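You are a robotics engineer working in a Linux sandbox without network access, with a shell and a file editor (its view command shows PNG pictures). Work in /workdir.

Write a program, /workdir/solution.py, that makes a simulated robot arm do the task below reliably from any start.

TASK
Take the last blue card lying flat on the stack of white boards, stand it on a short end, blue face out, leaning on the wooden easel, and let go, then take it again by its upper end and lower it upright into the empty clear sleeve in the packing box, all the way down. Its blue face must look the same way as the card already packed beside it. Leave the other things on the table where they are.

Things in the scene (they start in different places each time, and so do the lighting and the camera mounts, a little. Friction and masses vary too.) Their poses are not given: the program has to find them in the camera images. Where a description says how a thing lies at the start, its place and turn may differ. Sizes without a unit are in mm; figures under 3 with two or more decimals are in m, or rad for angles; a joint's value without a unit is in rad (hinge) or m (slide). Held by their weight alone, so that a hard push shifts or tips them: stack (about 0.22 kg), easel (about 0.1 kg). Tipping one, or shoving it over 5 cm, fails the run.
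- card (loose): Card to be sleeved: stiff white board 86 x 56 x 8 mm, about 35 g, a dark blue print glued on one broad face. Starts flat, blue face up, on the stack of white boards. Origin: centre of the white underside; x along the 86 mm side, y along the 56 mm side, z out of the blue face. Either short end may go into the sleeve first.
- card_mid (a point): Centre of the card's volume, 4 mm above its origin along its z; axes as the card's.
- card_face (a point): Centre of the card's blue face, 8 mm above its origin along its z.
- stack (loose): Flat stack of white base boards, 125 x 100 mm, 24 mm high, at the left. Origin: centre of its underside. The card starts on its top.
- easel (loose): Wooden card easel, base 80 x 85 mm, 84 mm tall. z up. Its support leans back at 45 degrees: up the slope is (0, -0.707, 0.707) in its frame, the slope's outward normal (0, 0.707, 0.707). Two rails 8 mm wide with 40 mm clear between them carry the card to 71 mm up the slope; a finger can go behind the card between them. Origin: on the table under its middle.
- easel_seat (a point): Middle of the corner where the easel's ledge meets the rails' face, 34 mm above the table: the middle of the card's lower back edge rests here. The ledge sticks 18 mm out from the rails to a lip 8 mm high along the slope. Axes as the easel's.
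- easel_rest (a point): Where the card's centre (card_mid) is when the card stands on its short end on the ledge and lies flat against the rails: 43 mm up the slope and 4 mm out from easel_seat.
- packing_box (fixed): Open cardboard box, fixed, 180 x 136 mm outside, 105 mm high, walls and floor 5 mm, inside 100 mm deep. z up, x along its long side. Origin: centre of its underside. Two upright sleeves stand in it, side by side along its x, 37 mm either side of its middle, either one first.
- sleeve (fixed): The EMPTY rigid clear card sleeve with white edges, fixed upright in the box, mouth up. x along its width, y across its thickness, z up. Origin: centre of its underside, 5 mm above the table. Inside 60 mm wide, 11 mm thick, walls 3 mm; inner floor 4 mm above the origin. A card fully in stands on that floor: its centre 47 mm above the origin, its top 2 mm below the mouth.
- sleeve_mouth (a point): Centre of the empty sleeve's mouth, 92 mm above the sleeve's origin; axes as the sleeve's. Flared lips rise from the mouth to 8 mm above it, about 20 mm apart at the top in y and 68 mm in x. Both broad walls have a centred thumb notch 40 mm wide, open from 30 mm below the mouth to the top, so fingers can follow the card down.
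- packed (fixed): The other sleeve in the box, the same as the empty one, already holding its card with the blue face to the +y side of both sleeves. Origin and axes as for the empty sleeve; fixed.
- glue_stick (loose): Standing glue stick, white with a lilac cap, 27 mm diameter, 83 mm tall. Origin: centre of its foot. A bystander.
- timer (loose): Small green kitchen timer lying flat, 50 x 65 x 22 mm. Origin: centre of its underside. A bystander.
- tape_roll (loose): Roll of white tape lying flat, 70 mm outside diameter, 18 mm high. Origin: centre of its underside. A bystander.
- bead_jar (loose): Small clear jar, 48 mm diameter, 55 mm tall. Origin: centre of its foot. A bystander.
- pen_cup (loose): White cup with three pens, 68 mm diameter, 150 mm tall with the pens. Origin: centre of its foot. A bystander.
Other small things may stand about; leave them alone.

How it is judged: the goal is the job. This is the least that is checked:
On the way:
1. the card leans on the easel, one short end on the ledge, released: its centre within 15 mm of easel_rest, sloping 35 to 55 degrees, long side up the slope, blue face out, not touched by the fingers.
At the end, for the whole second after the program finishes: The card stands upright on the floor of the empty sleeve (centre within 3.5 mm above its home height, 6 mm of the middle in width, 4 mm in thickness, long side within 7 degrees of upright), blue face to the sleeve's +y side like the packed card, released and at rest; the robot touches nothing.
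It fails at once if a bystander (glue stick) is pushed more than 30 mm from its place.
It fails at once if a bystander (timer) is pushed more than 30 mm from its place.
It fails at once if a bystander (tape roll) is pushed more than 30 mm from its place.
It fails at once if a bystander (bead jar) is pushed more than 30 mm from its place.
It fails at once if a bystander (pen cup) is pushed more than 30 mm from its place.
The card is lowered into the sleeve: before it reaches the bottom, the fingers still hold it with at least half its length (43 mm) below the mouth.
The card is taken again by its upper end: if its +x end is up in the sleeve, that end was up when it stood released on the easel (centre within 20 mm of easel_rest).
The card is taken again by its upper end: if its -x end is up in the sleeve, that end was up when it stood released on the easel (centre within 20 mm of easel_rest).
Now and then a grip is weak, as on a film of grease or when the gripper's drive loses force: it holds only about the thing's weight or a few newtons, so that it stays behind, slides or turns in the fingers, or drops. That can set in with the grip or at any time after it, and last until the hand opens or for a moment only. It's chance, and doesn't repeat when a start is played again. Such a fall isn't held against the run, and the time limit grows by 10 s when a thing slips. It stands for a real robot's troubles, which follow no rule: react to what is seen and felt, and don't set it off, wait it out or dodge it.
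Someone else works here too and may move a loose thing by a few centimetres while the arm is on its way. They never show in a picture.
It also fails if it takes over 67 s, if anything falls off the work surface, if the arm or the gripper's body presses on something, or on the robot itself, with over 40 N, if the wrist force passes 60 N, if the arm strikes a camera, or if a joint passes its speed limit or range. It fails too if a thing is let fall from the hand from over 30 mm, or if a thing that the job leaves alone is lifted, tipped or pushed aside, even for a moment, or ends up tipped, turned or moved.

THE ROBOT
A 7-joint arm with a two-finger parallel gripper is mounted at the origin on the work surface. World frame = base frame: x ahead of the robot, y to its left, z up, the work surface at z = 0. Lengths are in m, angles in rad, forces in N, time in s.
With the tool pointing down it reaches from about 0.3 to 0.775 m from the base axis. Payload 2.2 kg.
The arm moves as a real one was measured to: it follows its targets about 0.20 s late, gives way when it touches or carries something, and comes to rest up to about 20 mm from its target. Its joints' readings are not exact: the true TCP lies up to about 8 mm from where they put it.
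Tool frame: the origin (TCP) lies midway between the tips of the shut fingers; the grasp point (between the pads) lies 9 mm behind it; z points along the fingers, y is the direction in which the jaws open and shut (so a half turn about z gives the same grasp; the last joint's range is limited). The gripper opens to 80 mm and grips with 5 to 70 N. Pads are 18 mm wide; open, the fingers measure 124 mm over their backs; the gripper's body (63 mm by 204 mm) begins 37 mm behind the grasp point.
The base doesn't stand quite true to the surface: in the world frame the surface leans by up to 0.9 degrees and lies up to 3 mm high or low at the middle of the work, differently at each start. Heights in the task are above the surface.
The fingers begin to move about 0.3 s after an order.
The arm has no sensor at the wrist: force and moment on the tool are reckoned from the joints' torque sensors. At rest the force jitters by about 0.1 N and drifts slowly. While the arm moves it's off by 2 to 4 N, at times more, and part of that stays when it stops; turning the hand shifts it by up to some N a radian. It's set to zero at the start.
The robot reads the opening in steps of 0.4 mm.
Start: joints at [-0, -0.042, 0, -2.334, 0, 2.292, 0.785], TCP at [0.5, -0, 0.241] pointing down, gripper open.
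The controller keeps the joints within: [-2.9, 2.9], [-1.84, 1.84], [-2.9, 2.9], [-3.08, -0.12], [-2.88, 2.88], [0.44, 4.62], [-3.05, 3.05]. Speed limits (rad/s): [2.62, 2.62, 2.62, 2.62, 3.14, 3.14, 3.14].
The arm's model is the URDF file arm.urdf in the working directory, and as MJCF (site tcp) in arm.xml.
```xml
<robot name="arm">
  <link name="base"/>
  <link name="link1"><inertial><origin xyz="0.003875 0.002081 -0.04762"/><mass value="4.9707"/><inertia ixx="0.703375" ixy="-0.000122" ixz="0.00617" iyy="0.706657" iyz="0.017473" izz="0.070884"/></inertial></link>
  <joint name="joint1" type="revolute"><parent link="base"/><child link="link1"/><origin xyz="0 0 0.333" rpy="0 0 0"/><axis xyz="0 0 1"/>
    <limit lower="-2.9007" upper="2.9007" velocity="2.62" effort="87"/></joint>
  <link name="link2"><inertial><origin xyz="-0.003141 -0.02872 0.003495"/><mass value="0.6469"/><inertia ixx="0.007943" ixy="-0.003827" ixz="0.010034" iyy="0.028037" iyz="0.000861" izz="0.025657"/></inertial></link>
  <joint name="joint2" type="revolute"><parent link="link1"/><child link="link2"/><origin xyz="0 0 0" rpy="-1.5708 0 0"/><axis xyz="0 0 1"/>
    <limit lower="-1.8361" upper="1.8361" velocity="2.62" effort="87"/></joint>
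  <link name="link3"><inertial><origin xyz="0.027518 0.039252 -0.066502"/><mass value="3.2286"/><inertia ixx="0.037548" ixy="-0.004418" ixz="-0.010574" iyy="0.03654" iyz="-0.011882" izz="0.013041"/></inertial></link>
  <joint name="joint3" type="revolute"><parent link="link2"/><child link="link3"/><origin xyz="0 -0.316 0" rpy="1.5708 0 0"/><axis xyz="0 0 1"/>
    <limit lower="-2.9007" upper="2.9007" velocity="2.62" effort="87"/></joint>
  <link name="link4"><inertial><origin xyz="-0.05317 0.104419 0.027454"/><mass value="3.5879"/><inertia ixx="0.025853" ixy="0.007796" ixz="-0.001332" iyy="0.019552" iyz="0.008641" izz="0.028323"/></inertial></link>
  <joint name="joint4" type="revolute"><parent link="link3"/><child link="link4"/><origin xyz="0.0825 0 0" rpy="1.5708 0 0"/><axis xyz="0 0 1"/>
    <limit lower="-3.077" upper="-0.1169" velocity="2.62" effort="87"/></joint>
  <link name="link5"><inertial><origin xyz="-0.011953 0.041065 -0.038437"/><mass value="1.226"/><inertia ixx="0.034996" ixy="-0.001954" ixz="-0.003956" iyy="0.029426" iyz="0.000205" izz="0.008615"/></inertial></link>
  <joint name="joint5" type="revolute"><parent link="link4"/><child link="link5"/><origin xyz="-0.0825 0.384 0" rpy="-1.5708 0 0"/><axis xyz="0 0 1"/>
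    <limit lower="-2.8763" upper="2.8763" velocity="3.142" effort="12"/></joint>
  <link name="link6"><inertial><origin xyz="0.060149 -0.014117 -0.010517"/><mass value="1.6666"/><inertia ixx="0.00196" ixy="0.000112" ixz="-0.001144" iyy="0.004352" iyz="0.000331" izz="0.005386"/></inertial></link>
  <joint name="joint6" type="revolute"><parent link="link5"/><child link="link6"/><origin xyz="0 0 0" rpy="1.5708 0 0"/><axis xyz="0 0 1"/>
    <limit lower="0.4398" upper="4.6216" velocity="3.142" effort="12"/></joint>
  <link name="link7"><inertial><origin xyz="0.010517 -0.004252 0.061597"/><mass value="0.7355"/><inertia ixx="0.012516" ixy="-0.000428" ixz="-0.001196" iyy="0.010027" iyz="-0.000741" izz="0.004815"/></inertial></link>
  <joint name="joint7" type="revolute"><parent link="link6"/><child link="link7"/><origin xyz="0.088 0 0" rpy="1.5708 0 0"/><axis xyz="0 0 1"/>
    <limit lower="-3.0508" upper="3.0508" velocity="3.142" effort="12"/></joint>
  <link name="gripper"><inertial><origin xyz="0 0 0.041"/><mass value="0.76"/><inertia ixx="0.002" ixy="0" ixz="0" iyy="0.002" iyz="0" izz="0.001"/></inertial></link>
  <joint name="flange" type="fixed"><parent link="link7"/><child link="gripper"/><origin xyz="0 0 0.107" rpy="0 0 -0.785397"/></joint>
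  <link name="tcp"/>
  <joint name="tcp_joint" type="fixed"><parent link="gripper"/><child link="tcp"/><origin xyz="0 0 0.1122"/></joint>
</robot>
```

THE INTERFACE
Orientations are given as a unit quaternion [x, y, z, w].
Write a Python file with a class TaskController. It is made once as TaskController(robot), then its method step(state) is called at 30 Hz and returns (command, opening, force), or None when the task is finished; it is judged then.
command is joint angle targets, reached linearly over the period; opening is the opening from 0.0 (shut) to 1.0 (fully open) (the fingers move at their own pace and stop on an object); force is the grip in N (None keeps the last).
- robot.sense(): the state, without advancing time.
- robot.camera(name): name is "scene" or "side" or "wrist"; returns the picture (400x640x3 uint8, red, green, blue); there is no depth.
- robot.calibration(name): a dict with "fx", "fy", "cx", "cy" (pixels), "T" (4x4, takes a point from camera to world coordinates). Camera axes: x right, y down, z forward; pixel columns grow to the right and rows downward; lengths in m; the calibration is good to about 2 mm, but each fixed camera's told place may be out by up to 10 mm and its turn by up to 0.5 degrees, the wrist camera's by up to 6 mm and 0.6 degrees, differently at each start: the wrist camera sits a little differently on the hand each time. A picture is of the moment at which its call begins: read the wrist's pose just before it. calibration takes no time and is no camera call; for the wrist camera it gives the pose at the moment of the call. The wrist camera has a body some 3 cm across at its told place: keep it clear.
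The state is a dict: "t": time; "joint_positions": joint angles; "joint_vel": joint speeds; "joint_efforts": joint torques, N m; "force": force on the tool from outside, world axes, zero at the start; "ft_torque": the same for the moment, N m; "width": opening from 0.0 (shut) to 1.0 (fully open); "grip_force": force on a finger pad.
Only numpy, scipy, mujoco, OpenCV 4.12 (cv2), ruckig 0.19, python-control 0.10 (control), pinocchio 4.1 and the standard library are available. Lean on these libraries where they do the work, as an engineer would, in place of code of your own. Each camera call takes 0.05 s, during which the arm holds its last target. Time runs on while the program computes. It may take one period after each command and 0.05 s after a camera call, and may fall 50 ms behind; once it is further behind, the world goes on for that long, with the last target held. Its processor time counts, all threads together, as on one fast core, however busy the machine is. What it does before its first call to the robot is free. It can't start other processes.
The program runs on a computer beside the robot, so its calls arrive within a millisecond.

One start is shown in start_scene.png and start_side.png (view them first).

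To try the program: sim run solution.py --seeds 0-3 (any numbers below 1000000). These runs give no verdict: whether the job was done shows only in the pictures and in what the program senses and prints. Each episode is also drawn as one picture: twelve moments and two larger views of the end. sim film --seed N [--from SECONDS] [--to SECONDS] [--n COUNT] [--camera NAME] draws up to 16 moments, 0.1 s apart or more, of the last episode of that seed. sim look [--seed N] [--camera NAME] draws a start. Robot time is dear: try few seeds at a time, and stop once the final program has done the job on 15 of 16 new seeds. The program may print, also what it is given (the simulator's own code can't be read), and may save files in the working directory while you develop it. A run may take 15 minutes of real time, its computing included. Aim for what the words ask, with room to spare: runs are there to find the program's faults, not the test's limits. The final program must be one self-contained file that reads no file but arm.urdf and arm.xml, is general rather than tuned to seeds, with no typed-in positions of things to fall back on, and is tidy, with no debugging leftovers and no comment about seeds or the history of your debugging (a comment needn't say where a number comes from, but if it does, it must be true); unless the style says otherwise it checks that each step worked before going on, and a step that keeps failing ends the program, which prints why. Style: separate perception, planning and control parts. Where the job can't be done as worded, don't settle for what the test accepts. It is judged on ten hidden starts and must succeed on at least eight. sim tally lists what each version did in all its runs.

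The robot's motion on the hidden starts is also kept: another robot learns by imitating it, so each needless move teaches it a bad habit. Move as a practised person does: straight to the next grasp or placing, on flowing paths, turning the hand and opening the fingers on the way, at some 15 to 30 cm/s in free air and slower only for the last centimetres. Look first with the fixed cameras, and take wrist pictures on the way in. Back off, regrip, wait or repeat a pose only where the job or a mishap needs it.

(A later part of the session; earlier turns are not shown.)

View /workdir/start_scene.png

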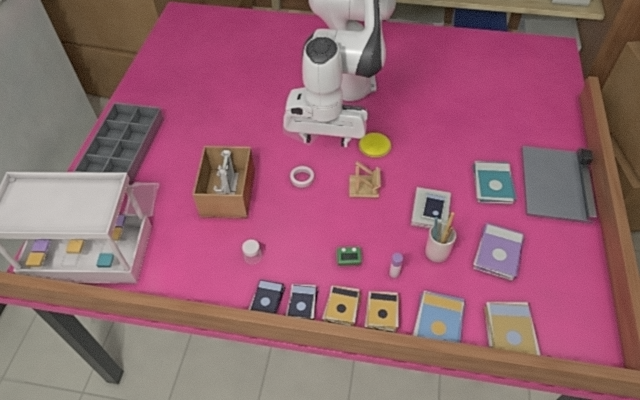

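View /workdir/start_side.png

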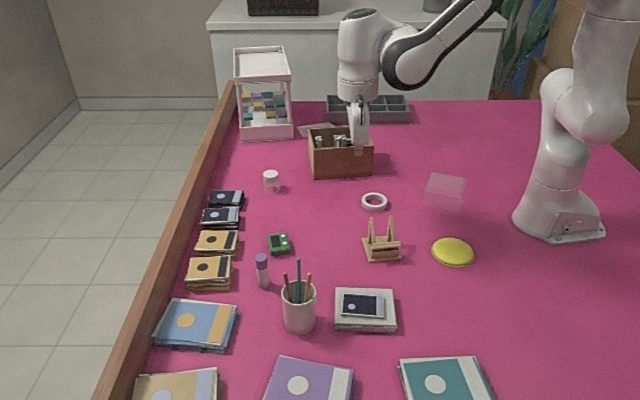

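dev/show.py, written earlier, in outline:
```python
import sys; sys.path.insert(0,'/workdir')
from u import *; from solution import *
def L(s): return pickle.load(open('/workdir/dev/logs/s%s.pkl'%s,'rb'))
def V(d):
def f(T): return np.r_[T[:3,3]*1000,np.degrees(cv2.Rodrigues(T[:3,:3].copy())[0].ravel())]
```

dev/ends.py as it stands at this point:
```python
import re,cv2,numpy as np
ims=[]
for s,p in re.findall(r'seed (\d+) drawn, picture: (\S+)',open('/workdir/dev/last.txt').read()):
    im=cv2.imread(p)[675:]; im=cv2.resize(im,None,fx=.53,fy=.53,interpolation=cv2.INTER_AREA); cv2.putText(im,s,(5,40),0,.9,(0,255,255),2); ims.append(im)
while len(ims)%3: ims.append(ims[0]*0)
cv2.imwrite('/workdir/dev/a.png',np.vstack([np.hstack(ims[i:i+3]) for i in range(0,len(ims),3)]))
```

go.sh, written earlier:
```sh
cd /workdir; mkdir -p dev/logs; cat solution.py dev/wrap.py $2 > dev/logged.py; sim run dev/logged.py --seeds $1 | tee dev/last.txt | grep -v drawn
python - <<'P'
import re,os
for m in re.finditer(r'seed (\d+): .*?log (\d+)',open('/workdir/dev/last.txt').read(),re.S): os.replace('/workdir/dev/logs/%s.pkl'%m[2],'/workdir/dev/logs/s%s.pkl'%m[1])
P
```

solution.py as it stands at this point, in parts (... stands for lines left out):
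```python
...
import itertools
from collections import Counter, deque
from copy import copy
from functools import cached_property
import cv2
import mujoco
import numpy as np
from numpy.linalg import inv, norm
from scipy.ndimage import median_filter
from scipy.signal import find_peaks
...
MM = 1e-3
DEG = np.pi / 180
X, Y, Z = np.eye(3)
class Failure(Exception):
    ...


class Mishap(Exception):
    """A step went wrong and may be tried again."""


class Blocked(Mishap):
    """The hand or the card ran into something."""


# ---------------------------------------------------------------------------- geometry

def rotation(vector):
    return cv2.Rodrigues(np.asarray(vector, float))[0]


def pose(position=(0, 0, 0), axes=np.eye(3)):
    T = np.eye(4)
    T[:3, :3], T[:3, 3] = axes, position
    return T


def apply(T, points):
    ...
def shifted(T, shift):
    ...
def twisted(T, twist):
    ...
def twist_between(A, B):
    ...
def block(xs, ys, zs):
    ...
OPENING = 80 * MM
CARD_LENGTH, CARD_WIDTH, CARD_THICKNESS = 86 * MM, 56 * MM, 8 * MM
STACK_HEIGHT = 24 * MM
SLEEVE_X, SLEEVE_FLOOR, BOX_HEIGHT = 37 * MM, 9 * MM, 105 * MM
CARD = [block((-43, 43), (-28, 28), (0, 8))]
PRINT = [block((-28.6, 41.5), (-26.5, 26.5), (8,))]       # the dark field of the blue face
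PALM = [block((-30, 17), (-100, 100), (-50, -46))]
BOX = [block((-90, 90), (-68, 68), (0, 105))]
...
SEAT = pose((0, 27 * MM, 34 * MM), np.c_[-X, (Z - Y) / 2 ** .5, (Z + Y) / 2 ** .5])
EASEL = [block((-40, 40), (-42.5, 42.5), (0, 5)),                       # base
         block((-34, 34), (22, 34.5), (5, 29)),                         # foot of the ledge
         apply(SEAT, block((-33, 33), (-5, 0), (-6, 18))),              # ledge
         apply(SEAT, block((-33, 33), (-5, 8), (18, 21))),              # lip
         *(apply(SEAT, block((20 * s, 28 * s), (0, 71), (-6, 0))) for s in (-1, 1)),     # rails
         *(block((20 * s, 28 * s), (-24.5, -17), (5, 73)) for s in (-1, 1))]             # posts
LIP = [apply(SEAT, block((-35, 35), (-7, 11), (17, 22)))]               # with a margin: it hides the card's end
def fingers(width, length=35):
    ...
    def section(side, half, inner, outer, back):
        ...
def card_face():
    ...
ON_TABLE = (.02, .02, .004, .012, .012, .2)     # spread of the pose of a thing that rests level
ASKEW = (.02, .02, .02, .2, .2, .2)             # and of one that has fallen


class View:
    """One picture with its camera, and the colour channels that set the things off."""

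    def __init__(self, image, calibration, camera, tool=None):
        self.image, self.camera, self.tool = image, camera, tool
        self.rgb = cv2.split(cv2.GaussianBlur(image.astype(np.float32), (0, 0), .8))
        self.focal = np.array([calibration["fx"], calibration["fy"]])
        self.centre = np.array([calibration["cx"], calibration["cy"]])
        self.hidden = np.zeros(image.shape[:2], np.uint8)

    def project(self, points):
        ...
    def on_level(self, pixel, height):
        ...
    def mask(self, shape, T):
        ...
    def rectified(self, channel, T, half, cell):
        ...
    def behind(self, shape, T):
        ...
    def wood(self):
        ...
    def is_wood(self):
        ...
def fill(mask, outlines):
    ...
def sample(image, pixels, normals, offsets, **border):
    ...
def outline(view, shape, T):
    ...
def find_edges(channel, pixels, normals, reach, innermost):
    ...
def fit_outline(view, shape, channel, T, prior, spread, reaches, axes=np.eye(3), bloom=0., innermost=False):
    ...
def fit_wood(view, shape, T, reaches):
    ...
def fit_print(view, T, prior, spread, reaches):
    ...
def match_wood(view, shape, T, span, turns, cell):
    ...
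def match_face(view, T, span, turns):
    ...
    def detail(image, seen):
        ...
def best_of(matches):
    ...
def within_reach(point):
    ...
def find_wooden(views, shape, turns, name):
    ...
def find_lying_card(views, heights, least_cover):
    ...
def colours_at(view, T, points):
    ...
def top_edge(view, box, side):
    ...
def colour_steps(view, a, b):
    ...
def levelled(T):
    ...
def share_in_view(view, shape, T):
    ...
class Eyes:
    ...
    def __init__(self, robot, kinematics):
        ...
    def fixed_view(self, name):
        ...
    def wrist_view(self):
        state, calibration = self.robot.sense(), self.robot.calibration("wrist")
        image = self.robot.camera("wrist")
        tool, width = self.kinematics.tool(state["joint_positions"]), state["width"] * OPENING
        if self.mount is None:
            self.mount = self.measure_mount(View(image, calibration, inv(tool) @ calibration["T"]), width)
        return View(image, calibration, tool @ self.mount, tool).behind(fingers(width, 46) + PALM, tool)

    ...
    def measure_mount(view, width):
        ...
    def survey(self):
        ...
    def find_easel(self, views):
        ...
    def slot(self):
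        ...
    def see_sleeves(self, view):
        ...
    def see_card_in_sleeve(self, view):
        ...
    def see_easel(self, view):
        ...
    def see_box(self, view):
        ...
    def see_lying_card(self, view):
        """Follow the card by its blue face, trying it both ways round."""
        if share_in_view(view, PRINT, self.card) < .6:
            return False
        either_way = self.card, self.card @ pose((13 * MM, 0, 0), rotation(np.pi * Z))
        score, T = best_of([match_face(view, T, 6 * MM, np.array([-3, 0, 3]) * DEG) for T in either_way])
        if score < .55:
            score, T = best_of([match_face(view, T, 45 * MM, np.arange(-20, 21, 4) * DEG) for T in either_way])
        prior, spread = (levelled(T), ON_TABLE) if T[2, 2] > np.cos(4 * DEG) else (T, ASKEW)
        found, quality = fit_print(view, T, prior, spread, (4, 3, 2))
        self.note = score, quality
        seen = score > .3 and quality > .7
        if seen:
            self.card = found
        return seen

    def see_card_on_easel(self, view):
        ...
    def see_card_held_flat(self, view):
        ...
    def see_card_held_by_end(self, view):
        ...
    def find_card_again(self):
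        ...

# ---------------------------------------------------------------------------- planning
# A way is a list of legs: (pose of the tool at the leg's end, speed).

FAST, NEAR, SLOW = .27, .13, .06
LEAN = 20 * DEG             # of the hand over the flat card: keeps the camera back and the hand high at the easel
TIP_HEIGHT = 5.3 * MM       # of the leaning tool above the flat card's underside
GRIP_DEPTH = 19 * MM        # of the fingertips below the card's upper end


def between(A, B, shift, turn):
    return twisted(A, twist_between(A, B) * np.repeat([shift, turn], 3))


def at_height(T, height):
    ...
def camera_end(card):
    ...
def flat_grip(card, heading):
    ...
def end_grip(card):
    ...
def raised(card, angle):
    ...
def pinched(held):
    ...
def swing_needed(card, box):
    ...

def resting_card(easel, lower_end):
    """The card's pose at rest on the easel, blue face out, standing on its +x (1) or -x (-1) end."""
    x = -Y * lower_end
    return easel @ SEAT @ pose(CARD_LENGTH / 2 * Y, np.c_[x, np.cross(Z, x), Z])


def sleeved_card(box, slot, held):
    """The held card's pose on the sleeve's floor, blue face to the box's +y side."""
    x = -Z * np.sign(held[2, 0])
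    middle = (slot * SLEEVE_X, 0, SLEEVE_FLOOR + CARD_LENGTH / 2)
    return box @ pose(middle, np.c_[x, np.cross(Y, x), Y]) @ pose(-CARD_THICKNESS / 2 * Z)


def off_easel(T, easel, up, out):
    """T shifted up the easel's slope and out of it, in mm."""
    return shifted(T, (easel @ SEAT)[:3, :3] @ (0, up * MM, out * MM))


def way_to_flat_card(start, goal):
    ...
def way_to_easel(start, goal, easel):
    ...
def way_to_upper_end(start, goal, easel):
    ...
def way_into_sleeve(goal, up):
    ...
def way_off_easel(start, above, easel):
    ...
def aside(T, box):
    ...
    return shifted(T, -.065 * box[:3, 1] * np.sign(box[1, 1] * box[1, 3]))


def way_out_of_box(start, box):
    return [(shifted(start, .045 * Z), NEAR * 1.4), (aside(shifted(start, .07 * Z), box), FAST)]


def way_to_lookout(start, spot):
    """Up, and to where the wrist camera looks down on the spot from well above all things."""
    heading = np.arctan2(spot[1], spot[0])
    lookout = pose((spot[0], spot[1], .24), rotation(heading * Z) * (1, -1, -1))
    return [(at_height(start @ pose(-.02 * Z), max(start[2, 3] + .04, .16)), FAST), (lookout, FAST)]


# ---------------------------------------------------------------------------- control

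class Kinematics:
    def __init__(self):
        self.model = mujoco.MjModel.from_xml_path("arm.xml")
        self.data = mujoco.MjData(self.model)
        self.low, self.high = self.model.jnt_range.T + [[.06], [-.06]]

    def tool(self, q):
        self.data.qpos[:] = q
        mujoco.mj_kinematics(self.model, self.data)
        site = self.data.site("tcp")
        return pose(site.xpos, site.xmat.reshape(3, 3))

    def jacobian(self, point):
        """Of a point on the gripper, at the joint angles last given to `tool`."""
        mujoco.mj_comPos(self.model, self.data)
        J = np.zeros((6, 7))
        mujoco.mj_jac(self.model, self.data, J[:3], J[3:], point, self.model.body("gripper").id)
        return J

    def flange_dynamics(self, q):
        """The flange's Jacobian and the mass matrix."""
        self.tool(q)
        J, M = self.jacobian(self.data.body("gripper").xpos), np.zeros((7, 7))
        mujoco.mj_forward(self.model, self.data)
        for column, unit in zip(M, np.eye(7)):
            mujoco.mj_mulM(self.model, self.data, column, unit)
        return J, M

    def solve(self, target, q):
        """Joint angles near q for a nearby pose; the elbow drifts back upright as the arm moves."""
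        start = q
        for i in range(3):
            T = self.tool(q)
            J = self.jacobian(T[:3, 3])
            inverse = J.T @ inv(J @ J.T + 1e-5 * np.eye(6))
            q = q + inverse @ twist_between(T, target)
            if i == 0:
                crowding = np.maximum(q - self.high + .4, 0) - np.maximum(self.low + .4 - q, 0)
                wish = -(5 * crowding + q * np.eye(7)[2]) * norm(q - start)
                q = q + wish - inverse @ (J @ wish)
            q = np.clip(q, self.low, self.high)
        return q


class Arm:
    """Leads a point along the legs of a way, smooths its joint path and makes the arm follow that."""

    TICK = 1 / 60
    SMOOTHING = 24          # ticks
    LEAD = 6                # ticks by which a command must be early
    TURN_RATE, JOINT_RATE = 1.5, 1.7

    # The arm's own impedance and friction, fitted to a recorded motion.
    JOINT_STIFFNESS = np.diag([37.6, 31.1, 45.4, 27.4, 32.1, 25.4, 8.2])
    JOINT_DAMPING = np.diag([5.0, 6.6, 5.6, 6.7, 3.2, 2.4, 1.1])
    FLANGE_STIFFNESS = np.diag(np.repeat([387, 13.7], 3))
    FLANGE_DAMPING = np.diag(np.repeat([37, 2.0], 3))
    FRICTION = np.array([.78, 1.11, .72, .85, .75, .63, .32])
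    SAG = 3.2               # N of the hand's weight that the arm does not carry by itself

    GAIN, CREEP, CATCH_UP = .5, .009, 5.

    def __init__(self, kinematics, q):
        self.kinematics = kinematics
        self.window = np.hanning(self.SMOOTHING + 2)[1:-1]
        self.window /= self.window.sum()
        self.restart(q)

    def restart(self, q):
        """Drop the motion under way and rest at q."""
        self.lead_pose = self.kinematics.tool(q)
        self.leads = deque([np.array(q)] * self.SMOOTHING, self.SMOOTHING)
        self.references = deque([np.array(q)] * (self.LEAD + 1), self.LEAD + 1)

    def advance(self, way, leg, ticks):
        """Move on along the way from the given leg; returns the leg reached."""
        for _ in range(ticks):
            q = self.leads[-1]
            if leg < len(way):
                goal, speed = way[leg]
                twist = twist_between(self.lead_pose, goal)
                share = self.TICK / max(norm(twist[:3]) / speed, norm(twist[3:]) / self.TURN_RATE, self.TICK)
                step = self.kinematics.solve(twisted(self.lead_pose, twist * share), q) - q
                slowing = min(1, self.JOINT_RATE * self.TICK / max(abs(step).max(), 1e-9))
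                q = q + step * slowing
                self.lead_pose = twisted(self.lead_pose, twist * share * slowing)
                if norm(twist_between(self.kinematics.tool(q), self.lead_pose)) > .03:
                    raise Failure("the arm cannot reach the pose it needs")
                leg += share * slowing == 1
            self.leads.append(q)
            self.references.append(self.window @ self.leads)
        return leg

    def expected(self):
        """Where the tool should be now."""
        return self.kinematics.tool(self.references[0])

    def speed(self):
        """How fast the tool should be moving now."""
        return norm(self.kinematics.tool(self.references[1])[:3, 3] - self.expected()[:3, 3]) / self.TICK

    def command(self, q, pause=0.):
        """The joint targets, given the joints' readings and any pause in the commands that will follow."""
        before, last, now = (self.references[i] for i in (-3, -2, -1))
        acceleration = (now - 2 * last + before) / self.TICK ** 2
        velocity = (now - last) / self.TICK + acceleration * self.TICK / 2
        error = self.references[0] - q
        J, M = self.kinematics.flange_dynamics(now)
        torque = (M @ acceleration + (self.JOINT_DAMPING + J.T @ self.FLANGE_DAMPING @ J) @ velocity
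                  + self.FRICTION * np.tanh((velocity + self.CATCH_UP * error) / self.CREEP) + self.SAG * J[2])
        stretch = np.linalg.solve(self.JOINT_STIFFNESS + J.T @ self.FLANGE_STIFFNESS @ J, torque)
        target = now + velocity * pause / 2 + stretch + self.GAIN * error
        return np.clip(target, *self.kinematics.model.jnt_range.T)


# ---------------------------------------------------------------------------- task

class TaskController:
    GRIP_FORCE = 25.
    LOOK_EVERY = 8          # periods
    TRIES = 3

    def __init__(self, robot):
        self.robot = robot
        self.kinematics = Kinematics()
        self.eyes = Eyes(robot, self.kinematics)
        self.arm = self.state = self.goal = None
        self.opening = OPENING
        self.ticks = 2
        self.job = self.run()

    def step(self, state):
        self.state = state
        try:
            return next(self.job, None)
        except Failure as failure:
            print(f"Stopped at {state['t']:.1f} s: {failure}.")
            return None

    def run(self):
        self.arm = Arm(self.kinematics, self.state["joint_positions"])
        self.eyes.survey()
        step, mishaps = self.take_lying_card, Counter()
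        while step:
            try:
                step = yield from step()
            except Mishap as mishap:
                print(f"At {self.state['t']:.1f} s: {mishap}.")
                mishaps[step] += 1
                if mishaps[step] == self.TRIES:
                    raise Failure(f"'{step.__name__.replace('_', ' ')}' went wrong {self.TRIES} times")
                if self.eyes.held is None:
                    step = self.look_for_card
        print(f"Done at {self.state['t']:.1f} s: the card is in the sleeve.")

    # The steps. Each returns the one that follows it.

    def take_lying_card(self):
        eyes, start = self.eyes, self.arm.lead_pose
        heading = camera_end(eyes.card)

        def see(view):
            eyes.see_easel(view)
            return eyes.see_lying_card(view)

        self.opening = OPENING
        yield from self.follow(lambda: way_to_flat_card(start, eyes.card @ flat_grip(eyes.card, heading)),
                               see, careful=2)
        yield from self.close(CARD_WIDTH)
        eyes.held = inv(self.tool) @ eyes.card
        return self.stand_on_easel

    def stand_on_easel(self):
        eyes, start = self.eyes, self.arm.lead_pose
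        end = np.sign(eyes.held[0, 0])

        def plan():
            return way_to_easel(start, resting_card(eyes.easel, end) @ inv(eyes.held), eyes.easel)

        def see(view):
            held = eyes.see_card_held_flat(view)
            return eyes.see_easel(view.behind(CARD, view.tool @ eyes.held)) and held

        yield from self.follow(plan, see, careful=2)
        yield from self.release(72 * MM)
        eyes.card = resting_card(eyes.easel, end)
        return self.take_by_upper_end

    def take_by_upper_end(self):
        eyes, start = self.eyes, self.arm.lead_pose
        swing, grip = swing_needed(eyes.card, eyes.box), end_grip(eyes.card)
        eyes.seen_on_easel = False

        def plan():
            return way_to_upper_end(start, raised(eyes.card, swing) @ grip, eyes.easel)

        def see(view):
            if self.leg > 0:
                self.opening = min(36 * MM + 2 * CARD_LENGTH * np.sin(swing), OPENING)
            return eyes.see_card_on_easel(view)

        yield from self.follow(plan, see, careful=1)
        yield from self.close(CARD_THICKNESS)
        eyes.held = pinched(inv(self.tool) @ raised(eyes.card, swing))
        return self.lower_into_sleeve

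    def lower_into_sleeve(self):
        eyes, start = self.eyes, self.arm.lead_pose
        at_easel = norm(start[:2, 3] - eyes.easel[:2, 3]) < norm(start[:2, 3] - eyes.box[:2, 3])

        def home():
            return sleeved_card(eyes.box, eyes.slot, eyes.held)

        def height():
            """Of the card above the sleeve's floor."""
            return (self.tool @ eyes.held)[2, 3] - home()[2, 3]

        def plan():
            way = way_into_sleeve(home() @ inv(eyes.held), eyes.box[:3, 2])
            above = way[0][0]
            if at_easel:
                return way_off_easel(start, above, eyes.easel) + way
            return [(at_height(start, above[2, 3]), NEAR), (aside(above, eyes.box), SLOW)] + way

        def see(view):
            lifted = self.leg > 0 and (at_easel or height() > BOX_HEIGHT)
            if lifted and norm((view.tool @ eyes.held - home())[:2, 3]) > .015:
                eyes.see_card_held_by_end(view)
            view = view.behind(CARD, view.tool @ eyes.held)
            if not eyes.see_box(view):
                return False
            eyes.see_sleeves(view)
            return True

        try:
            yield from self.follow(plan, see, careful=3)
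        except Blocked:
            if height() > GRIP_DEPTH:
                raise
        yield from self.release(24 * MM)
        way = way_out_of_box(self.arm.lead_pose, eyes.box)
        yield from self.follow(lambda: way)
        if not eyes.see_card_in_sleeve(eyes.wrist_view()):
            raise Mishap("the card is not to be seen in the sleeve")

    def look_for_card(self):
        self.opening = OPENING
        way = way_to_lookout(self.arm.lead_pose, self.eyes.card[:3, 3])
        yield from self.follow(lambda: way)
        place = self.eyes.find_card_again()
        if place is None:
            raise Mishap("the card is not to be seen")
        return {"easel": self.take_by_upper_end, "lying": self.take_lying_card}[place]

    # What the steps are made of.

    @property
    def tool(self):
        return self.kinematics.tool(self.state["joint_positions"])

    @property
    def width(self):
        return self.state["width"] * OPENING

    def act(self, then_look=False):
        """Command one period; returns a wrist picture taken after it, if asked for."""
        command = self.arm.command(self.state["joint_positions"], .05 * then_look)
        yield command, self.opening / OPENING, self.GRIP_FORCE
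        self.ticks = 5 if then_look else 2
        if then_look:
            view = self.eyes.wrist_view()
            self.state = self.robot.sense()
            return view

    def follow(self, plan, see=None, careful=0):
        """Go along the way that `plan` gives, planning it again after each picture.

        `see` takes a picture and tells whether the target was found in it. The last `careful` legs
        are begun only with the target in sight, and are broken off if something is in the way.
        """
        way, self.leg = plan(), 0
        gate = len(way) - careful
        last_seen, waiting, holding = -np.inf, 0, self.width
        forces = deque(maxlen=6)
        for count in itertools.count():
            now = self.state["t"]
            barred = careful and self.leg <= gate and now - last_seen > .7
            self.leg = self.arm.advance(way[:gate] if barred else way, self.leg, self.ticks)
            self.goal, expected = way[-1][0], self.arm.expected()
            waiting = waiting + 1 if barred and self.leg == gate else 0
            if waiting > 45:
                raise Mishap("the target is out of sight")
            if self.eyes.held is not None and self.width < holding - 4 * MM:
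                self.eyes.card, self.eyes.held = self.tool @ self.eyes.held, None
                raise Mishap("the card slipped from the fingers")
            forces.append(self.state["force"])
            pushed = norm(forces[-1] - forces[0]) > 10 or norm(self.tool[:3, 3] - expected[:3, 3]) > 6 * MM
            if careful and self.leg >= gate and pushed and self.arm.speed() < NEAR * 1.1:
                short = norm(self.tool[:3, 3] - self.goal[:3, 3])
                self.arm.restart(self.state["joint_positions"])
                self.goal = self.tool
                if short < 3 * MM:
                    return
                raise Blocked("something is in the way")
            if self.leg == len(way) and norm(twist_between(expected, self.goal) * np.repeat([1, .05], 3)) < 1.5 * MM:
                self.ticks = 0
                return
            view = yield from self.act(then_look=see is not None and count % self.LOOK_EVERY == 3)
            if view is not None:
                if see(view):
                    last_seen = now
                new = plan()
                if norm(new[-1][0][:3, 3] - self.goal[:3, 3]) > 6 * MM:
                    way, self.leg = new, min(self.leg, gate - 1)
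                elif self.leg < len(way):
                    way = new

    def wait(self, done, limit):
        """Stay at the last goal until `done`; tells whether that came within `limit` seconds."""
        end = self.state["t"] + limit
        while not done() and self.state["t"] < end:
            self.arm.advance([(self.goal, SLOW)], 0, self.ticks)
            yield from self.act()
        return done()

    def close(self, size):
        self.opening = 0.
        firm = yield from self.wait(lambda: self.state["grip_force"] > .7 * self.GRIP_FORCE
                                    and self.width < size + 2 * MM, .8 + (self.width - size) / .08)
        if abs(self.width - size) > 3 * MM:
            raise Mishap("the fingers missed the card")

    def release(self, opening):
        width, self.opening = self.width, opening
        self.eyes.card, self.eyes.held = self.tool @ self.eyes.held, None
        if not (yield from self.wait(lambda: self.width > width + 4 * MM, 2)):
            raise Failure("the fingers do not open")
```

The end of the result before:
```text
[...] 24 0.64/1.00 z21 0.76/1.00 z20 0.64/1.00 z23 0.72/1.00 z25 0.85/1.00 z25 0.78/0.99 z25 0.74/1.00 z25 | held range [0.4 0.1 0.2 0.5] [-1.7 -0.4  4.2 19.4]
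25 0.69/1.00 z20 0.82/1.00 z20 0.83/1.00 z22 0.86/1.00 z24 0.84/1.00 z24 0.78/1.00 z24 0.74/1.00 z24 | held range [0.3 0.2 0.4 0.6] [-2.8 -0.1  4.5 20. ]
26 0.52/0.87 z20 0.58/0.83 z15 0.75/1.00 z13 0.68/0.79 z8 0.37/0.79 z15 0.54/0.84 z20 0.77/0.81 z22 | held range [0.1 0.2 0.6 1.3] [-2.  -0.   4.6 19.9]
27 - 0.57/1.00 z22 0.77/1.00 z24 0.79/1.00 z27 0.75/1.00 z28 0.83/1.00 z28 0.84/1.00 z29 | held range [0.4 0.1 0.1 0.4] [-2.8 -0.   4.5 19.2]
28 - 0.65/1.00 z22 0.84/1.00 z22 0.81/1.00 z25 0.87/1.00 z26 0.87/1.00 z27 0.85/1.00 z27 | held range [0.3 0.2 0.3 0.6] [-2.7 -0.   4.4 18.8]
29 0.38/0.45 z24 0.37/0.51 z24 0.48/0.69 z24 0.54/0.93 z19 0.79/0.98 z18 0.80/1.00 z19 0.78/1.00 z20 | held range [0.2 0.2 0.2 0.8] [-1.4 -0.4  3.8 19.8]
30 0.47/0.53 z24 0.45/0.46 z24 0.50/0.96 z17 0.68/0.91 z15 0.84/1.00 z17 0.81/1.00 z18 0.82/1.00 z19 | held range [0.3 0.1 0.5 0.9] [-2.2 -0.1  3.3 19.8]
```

```bash
cd /workdir; cat > dev/z8.py <<'E'
from show import *
ims=[]
for s,ks in ((26,(1,3,4,5,6,7)),(15,(3,4,5)),(7,(5,6)),(16,(6,))):
    G=L(s); C=[c for c in G['calls'] if c['n']=='see_lying_card']
    for k in ks:
        c=C[k]; v=V(G['views'][c['v']]); im=v.image.copy(); draw(v,PRINT,c['card'],im,(0,255,0)); T=c['card']
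        print(s,k,f(T)[:3],[round(match_face(v,A,.006,np.array([-3,0,3])*DEG)[0],2) for A in (T,T@pose((.013,0,0),rotation(np.pi*Z)))],share_in_view(v,CARD,T))
        u=np.clip(v.project(T[:3,3]).astype(int),110,(530,290)); ims.append(im[u[1]-110:u[1]+110,u[0]-110:u[0]+110])
save(ims,4,'dev/a.png',2.1)
E
python dev/z8.py
```

View /workdir/dev/a.png

```text
26 1 [497.3 257.5  15.1] [0.68, 0.55] 1.0
26 3 [491.9 267.2   7.8] [0.56, 0.51] 0.984375
26 4 [490.9 262.1  14.9] [0.7, 0.59] 1.0
26 5 [490.4 259.3  20.5] [0.8, 0.66] 0.9375
26 6 [490.4 259.2  21.7] [0.79, 0.63] 0.8125
26 7 [490.3 259.2  20.3] [0.79, 0.64] 0.8125
15 3 [512.4 282.2  11.4] [0.56, 0.39] 0.8125
15 4 [511.2 276.1  19.8] [0.82, 0.71] 1.0
15 5 [510.7 273.7  23.3] [0.85, 0.71] 1.0
7 5 [516.8 264.5  28.2] [0.77, 0.85] 1.0
7 6 [516.4 264.6  28.5] [0.54, 0.69] 0.75
16 6 [510.1 289.4  25.7] [0.51, 0.69] 0.75
```

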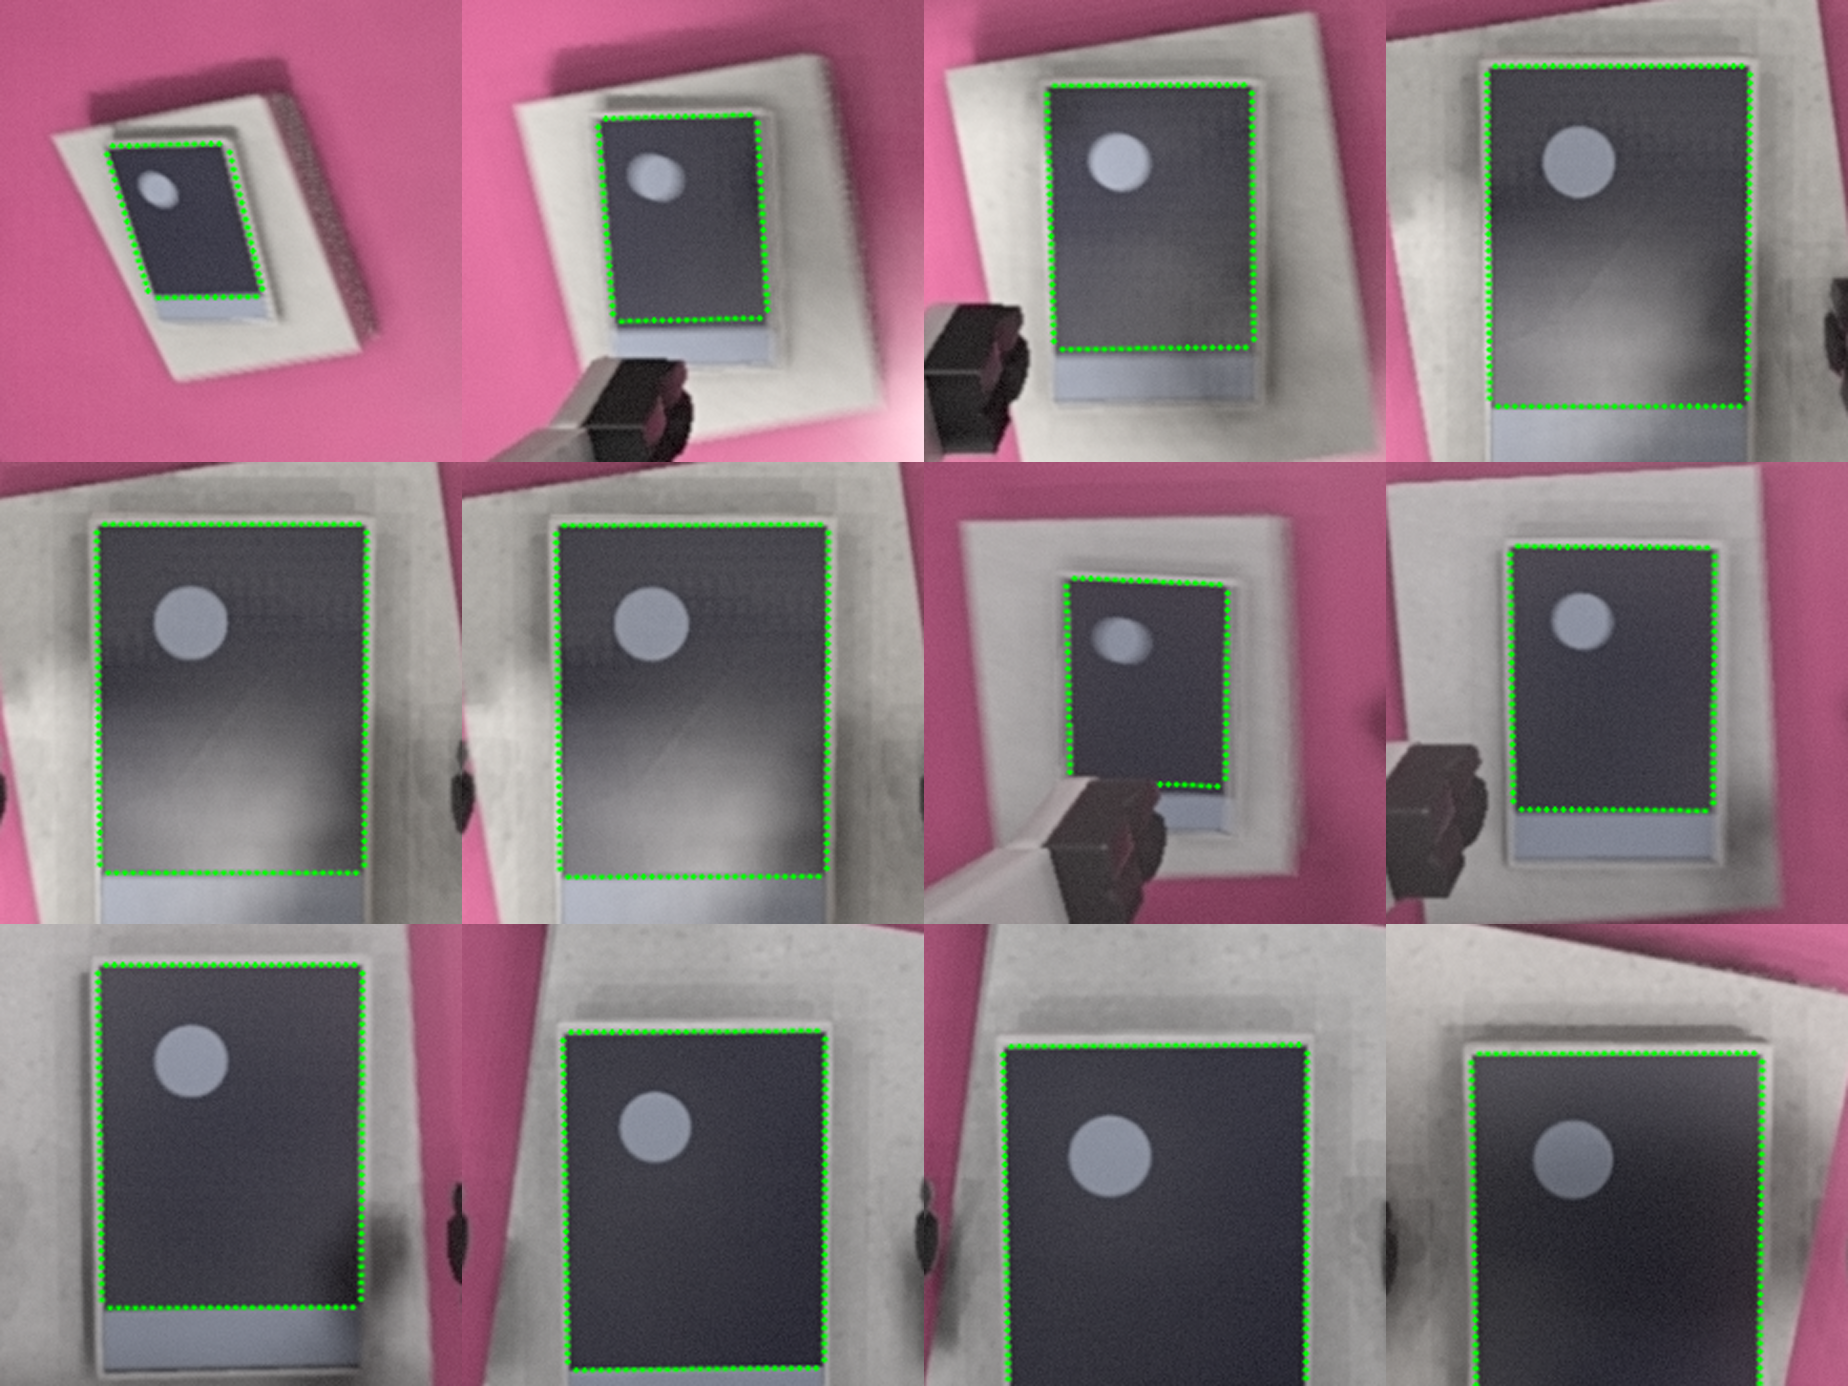

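```bash
cd /workdir; python - <<'E'
s=open('solution.py').read()
def cut(a,b,new):
    global s
    i=s.index(a); j=s.index(b,i) if b else len(s); s=s[:i]+new+s[j:]
def rep(a,b):
    global s
    assert a in s,a
    s=s.replace(a,b)
rep('''    """The hand or the card ran into something."""
''','''    """The hand or the card ran into something."""


class Slipped(Mishap):
    """The card is no longer between the fingers."""


class Unseen(Mishap):
    """The wrist camera does not show what the next move needs."""
''')
rep("camera, tool=None):","camera, tool=None, blurred=False):")
rep("self.image, self.camera, self.tool = image, camera, tool","self.image, self.camera, self.tool, self.blurred = image, camera, tool, blurred")
rep("""        return View(image, calibration, tool @ self.mount, tool).behind(fingers(width, 46) + PALM, tool)
""","""        speed = norm(self.kinematics.jacobian(tool[:3, 3])[:3] @ state["joint_vel"])
        view = View(image, calibration, tool @ self.mount, tool, blurred=speed > .17)
        return view.behind(fingers(width, 46) + PALM, tool)
""")
rep("""(T, ASKEW)
""","""(T, ASKEW)
        if view.blurred:        # blur shrinks the print, so its size says nothing of its height
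            spread = np.minimum(spread, (1, 1, .3 * MM, .01, .01, 1))
""")
rep('''    @property
    def slot''','''    def turn_box_frame(self):
        """Name the box's axes the other way round."""
        self.box = self.box @ pose(axes=rotation(np.pi * Z))
        self.emptiness, self.blue_side = -self.emptiness, -self.blue_side

    @property
    def slot''')
cut('def sleeved_card','def off_easel','''def sleeved_card(box, slot, lower_end):
    """The card's pose on the sleeve's floor, blue face to the box's +y side, standing on the given end."""
    x = -Z * lower_end
    middle = (slot * SLEEVE_X, 0, SLEEVE_FLOOR + CARD_LENGTH / 2)
    return box @ pose(middle, np.c_[x, np.cross(Y, x), Y]) @ pose(-CARD_THICKNESS / 2 * Z)


''')
cut('    def lower_into_sleeve','    # What the steps are made of','''    def lower_into_sleeve(self):
        eyes, start = self.eyes, self.arm.lead_pose
        end = np.sign(eyes.held[2, 0])
        at_easel = norm(start[:2, 3] - eyes.easel[:2, 3]) < .1

        def from_home(card):
            return card[:3, 3] - sleeved_card(eyes.box, eyes.slot, end)[:3, 3]

        def plan():
            way = way_into_sleeve(sleeved_card(eyes.box, eyes.slot, end) @ inv(eyes.held), eyes.box[:3, 2])
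            above = way[0][0]
            if at_easel:
                return way_off_easel(start, above, eyes.easel) + way
            if start[2, 3] < above[2, 3] - .01:     # back out, and show the card against the box's floor
                return [(at_height(start, above[2, 3]), NEAR), (aside(above, eyes.box), SLOW)] + way
            return way

        def see(view):
            card = view.tool @ eyes.held
            if self.leg > 0 and norm(from_home(card)[:2]) > .015 and (at_easel or from_home(card)[2] > .1):
                eyes.see_card_held_by_end(view)
            view = view.behind(CARD, view.tool @ eyes.held)
            if not eyes.see_box(view):
                return False
            eyes.see_sleeves(view)
            return eyes.blue_side > 0

        try:
            yield from self.follow(plan, see, careful=3)
        except Unseen:
            if eyes.blue_side > 0:
                raise
            return self.face_like_packed_card
        except Blocked:         # a card that has slid down in the fingers meets the floor early
            if from_home(self.tool @ eyes.held)[2] > GRIP_DEPTH:
                raise
        except Slipped:         # once well inside, the card drops home
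            if from_home(eyes.card)[2] > CARD_LENGTH / 2 - GRIP_DEPTH:
                raise
        yield from self.release(SLEEVE_OPENING)
        yield from self.follow(lambda way=way_out_of_box(self.arm.lead_pose, eyes.box): way)
        if not eyes.see_card_in_sleeve(eyes.wrist_view()):
            raise Mishap("the card is not to be seen in the sleeve")

    def face_like_packed_card(self):
        eyes, above = self.eyes, self.arm.lead_pose
        for side in (1, -1):
            if not eyes.blue_side:
                yield from self.follow(lambda: [(shifted(above, side * .11 * eyes.box[:3, 1]), FAST)])
                view = eyes.wrist_view()
                eyes.see_sleeves(view.behind(CARD, view.tool @ eyes.held))
        if not eyes.blue_side:
            raise Failure("the packed card shows its blue face on neither side")
        if eyes.blue_side < 0:
            eyes.turn_box_frame()
            yield from self.follow(lambda: way_about_turn(above, self.state_q7))
        return self.lower_into_sleeve

    def take_from_sleeve(self):
        """The card fell in from above: take it by its upper end, to lower it as it should be."""
        eyes = self.eyes
        end = -np.sign(eyes.card[2, 0])

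        def card():
            return sleeved_card(eyes.box, eyes.slot, end)

        def plan():
            goal = card() @ end_grip(card())
            return [(goal @ pose(-.06 * Z), FAST), (goal @ pose(-.04 * Z), NEAR), (goal, SLOW)]

        self.opening = SLEEVE_OPENING
        yield from self.follow(plan, eyes.see_box, careful=1)
        yield from self.close(CARD_THICKNESS)
        eyes.held = pinched(inv(self.tool) @ card())
        return self.lower_into_sleeve

    def look_for_card(self):
        eyes = self.eyes
        self.opening = max(self.opening, self.width + 16 * MM, SLEEVE_OPENING)
        for way in ways_to_lookouts(self.arm.lead_pose, eyes.card[:3, 3], eyes.box):
            yield from self.follow(lambda: way)
            place = eyes.find_card_again()
            if place:
                return {"lying": self.take_lying_card, "easel": self.take_by_upper_end,
                        "sleeve": self.take_from_sleeve}[place]
        raise Failure("the card lies nowhere with its blue face up, so it cannot be taken again")

''')
rep("yield from self.follow(lambda: way_about_turn(above, self.state_q7))","""way = way_about_turn(above, self.state["joint_positions"][6])
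            yield from self.follow(lambda: way)""")
rep("        yield from self.follow(lambda way=way_out_of_box(self.arm.lead_pose, eyes.box): way)\n","        way = way_out_of_box(self.arm.lead_pose, eyes.box)\n        yield from self.follow(lambda: way)\n")
rep("self.opening = max(self.opening, self.width + 16 * MM, SLEEVE_OPENING)","self.opening = min(max(self.width + 16 * MM, SLEEVE_OPENING), OPENING)")
rep("GRIP_DEPTH = 19","SLEEVE_OPENING = 24 * MM\nGRIP_DEPTH = 19")
cut('def way_to_lookout','# ---------------------------------------------------------------------------- control','''def way_about_turn(start, last_joint):
    """Half a turn about the vertical, the way the last joint has room for."""
    return [(twisted(start, np.r_[0, 0, 0, np.copysign(angle, last_joint) * Z]), FAST) for angle in (np.pi / 2, np.pi)]


def ways_to_lookouts(start, spot, box):
    """Ways to poses from which the wrist camera looks down round the spot, then on the box and beyond."""
    def lookout(point):
        return pose((*point[:2], .24), rotation(np.arctan2(point[1], point[0]) / 2 * Z) * (1, -1, -1))

    beside_box = aside(aside(box, box), box)[:3, 3]
    first = beside_box if norm(spot[:2] - box[:2, 3]) < .15 else spot
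    rise = at_height(start @ pose(-.02 * Z), max(start[2, 3] + .03, .16))
    others = [point for point in (beside_box, (spot + beside_box) / 2 + .2 * Y) if norm((point - first)[:2]) > .05]
    return [[(rise, FAST), (lookout(first), FAST)]] + [[(lookout(point), FAST)] for point in others]


''')
rep('raise Mishap("the target is out of sight")','raise Unseen("the target is out of sight")')
rep("if waiting > 45:","if waiting > 30:")
rep("""                raise Mishap("the card slipped from the fingers")
""","""                if careful and self.leg >= gate:
                    self.stop()
                raise Slipped("the card slipped from the fingers")
""")
rep("""                self.arm.restart(self.state["joint_positions"])
                self.goal = self.tool
                if short""","""                self.stop()
                if short""")
rep("    def wait(self","""    def stop(self):
        self.arm.restart(self.state["joint_positions"])
        self.goal = self.tool

    def wait(self""")
rep("""        firm = yield from self.wait(lambda: self.state["grip_force"] > .7 * self.GRIP_FORCE
                                    and self.width < size + 2 * MM, .8 + (self.width - size) / .08)
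""","""        yield from self.wait(lambda: self.state["grip_force"] > self.GRIP_FORCE / 2 and self.width < size + 2 * MM,
                             .6 + (self.width - size) / .08)
""")
rep("""        self.eyes.card, self.eyes.held = self.tool @ self.eyes.held, None
        if not (yield""","""        self.eyes.let_go(self.tool)
        if not (yield""")
rep("                self.eyes.card, self.eyes.held = self.tool @ self.eyes.held, None\n","                self.eyes.let_go(self.tool)\n")
rep("    def turn_box_frame","""    def let_go(self, tool):
        if self.held is not None:
            self.card, self.held = tool @ self.held, None

    def turn_box_frame""")
rep("self.arm = self.state = self.goal = None","self.arm = self.state = self.goal = self.leg = None")
open('solution.py','w').write(s)
E
cat > dev/inject.py <<'E'

# ---- fault injection: loosen the fingers once, at a given time after the n-th grip
_TC2=TaskController
class TaskController(_TC2):
    n=0; t0=None; was=None; case=None
    def step(s,st):
        c=_TC2.step(s,st)
        if s.case is None:
            fd=os.open('/workdir/dev/cases.txt',os.O_RDONLY); L=os.read(fd,9999).decode().split('\n')
            for i,l in enumerate(L):
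                try: os.mkdir('/workdir/dev/claim/%d'%i); s.case=tuple(map(float,l.split())); print('inject',l); break
                except FileExistsError: pass
        h=s.eyes.held is not None
        if h and not s.was:
            s.n+=1
            if s.n==s.case[0]: s.t0=st['t']+s.case[1]; s.w=st['width']
        s.was=h
        if c and s.t0 and s.t0-.3<=st['t']<s.t0-.3+s.case[2]: return c[0],s.w+.04,c[2]
        return c
E
cat > dev/inj.sh <<'E'
cd /workdir; rm -rf dev/claim; mkdir dev/claim; printf "$2" > dev/cases.txt; bash dev/go.sh $1 dev/inject.py | grep -v "log \|printed"
E
bash dev/inj.sh 40-47 '1 0.3 0.4\n1 0.8 0.4\n1 1.3 0.4\n2 0.3 0.4\n2 0.8 0.4\n2 1.1 0.4\n2 1.4 0.4\n2 2.4 0.4\n'; python dev/ends.py
```

View /workdir/dev/a.png

```text
seed 40: ran (19.82 s, 0.76 s of it while the program computed)
  peaks (forces smoothed over 0.04 s; joint_speed as a share of its limit): {'wrist_N': 7.42, 'joint_speed': 0.63}
    inject 1 0.3 0.4
    At 4.3 s: the card slipped from the fingers.
    Done at 18.4 s: the card is in the sleeve.
seed 41: ran (11.33 s, 0.8 s of it while the program computed)
  peaks (forces smoothed over 0.04 s; joint_speed as a share of its limit): {'wrist_N': 2.17, 'joint_speed': 0.6}; upsets: ['easel was moved 15 mm at 0.9 s']
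    inject 1 1.3 0.4
    At 5.4 s: the card slipped from the fingers.
    Stopped at 9.8 s: the card lies nowhere with its blue face up, so it cannot be taken again.
seed 42: ran (20.8 s, 0.63 s of it while the program computed)
  peaks (forces smoothed over 0.04 s; joint_speed as a share of its limit): {'wrist_N': 5.33, 'joint_speed': 0.62}
    inject 1 0.8 0.4
    At 4.8 s: the card slipped from the fingers.
    Done at 19.4 s: the card is in the sleeve.
seed 43: ran (23.56 s, 0.62 s of it while the program computed)
  peaks (forces smoothed over 0.04 s; joint_speed as a share of its limit): {'wrist_N': 5.77, 'joint_speed': 0.6}
    inject 2 0.3 0.4
    At 10.0 s: the card slipped from the fingers.
    At 13.2 s: the target is out of sight.
    Done at 22.2 s: the card is in the sleeve.
seed 44: ran (14.95 s, 0.97 s of it while the program computed)
  peaks (forces smoothed over 0.04 s; joint_speed as a share of its limit): {'wrist_N': 4.76, 'joint_speed': 0.6}
    inject 2 0.8 0.4
    At 11.4 s: the card slipped from the fingers.
    Stopped at 13.4 s: the card lies nowhere with its blue face up, so it cannot be taken again.
seed 45: ran (27.58 s, 1.07 s of it while the program computed)
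  peaks (forces smoothed over 0.04 s; joint_speed as a share of its limit): {'wrist_N': 11.11, 'joint_speed': 0.61}
    inject 2 1.1 0.4
    At 11.4 s: the card slipped from the fingers.
    At 15.5 s: something is in the way.
    At 20.9 s: something is in the way.
    At 26.3 s: something is in the way.
    Stopped at 26.3 s: 'take lying card' went wrong 3 times.
seed 46: ran (28.87 s, 1.32 s of it while the program computed)
  peaks (forces smoothed over 0.04 s; joint_speed as a share of its limit): {'wrist_N': 13.18, 'joint_speed': 0.61}
    inject 2 1.4 0.4
    At 10.6 s: the card slipped from the fingers.
    At 15.1 s: something is in the way.
    At 21.3 s: something is in the way.
    At 27.5 s: something is in the way.
    Stopped at 27.5 s: 'take lying card' went wrong 3 times.
seed 47: ran (23.11 s, 0.51 s of it while the program computed)
  peaks (forces smoothed over 0.04 s; joint_speed as a share of its limit): {'wrist_N': 7.71, 'joint_speed': 0.6}
    inject 2 2.4 0.4
    At 12.6 s: the card slipped from the fingers.
    Done at 21.7 s: the card is in the sleeve.
8 run
```

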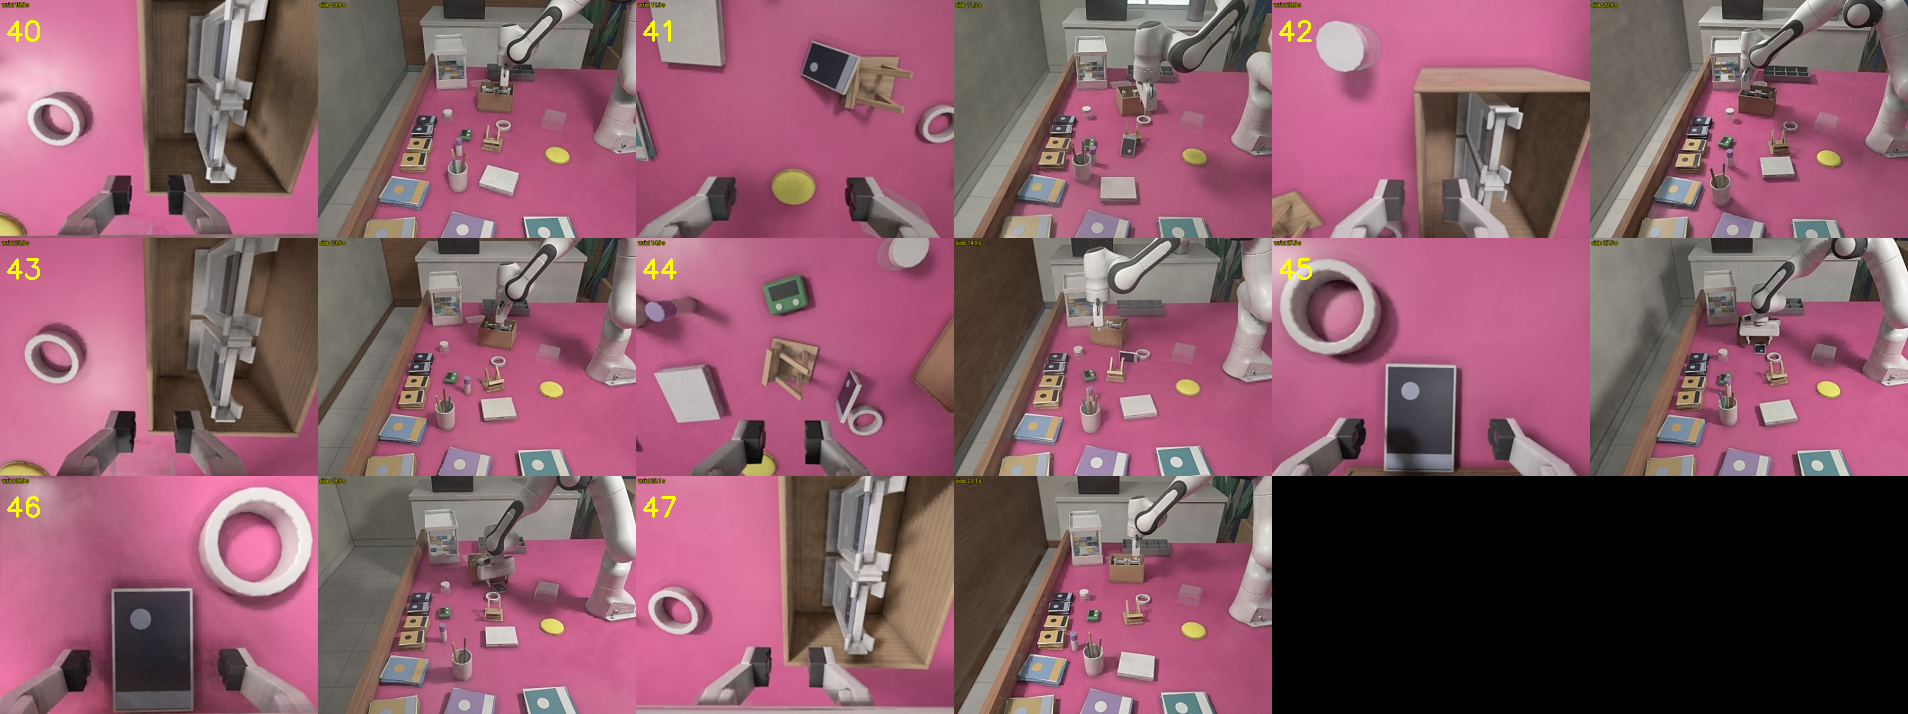

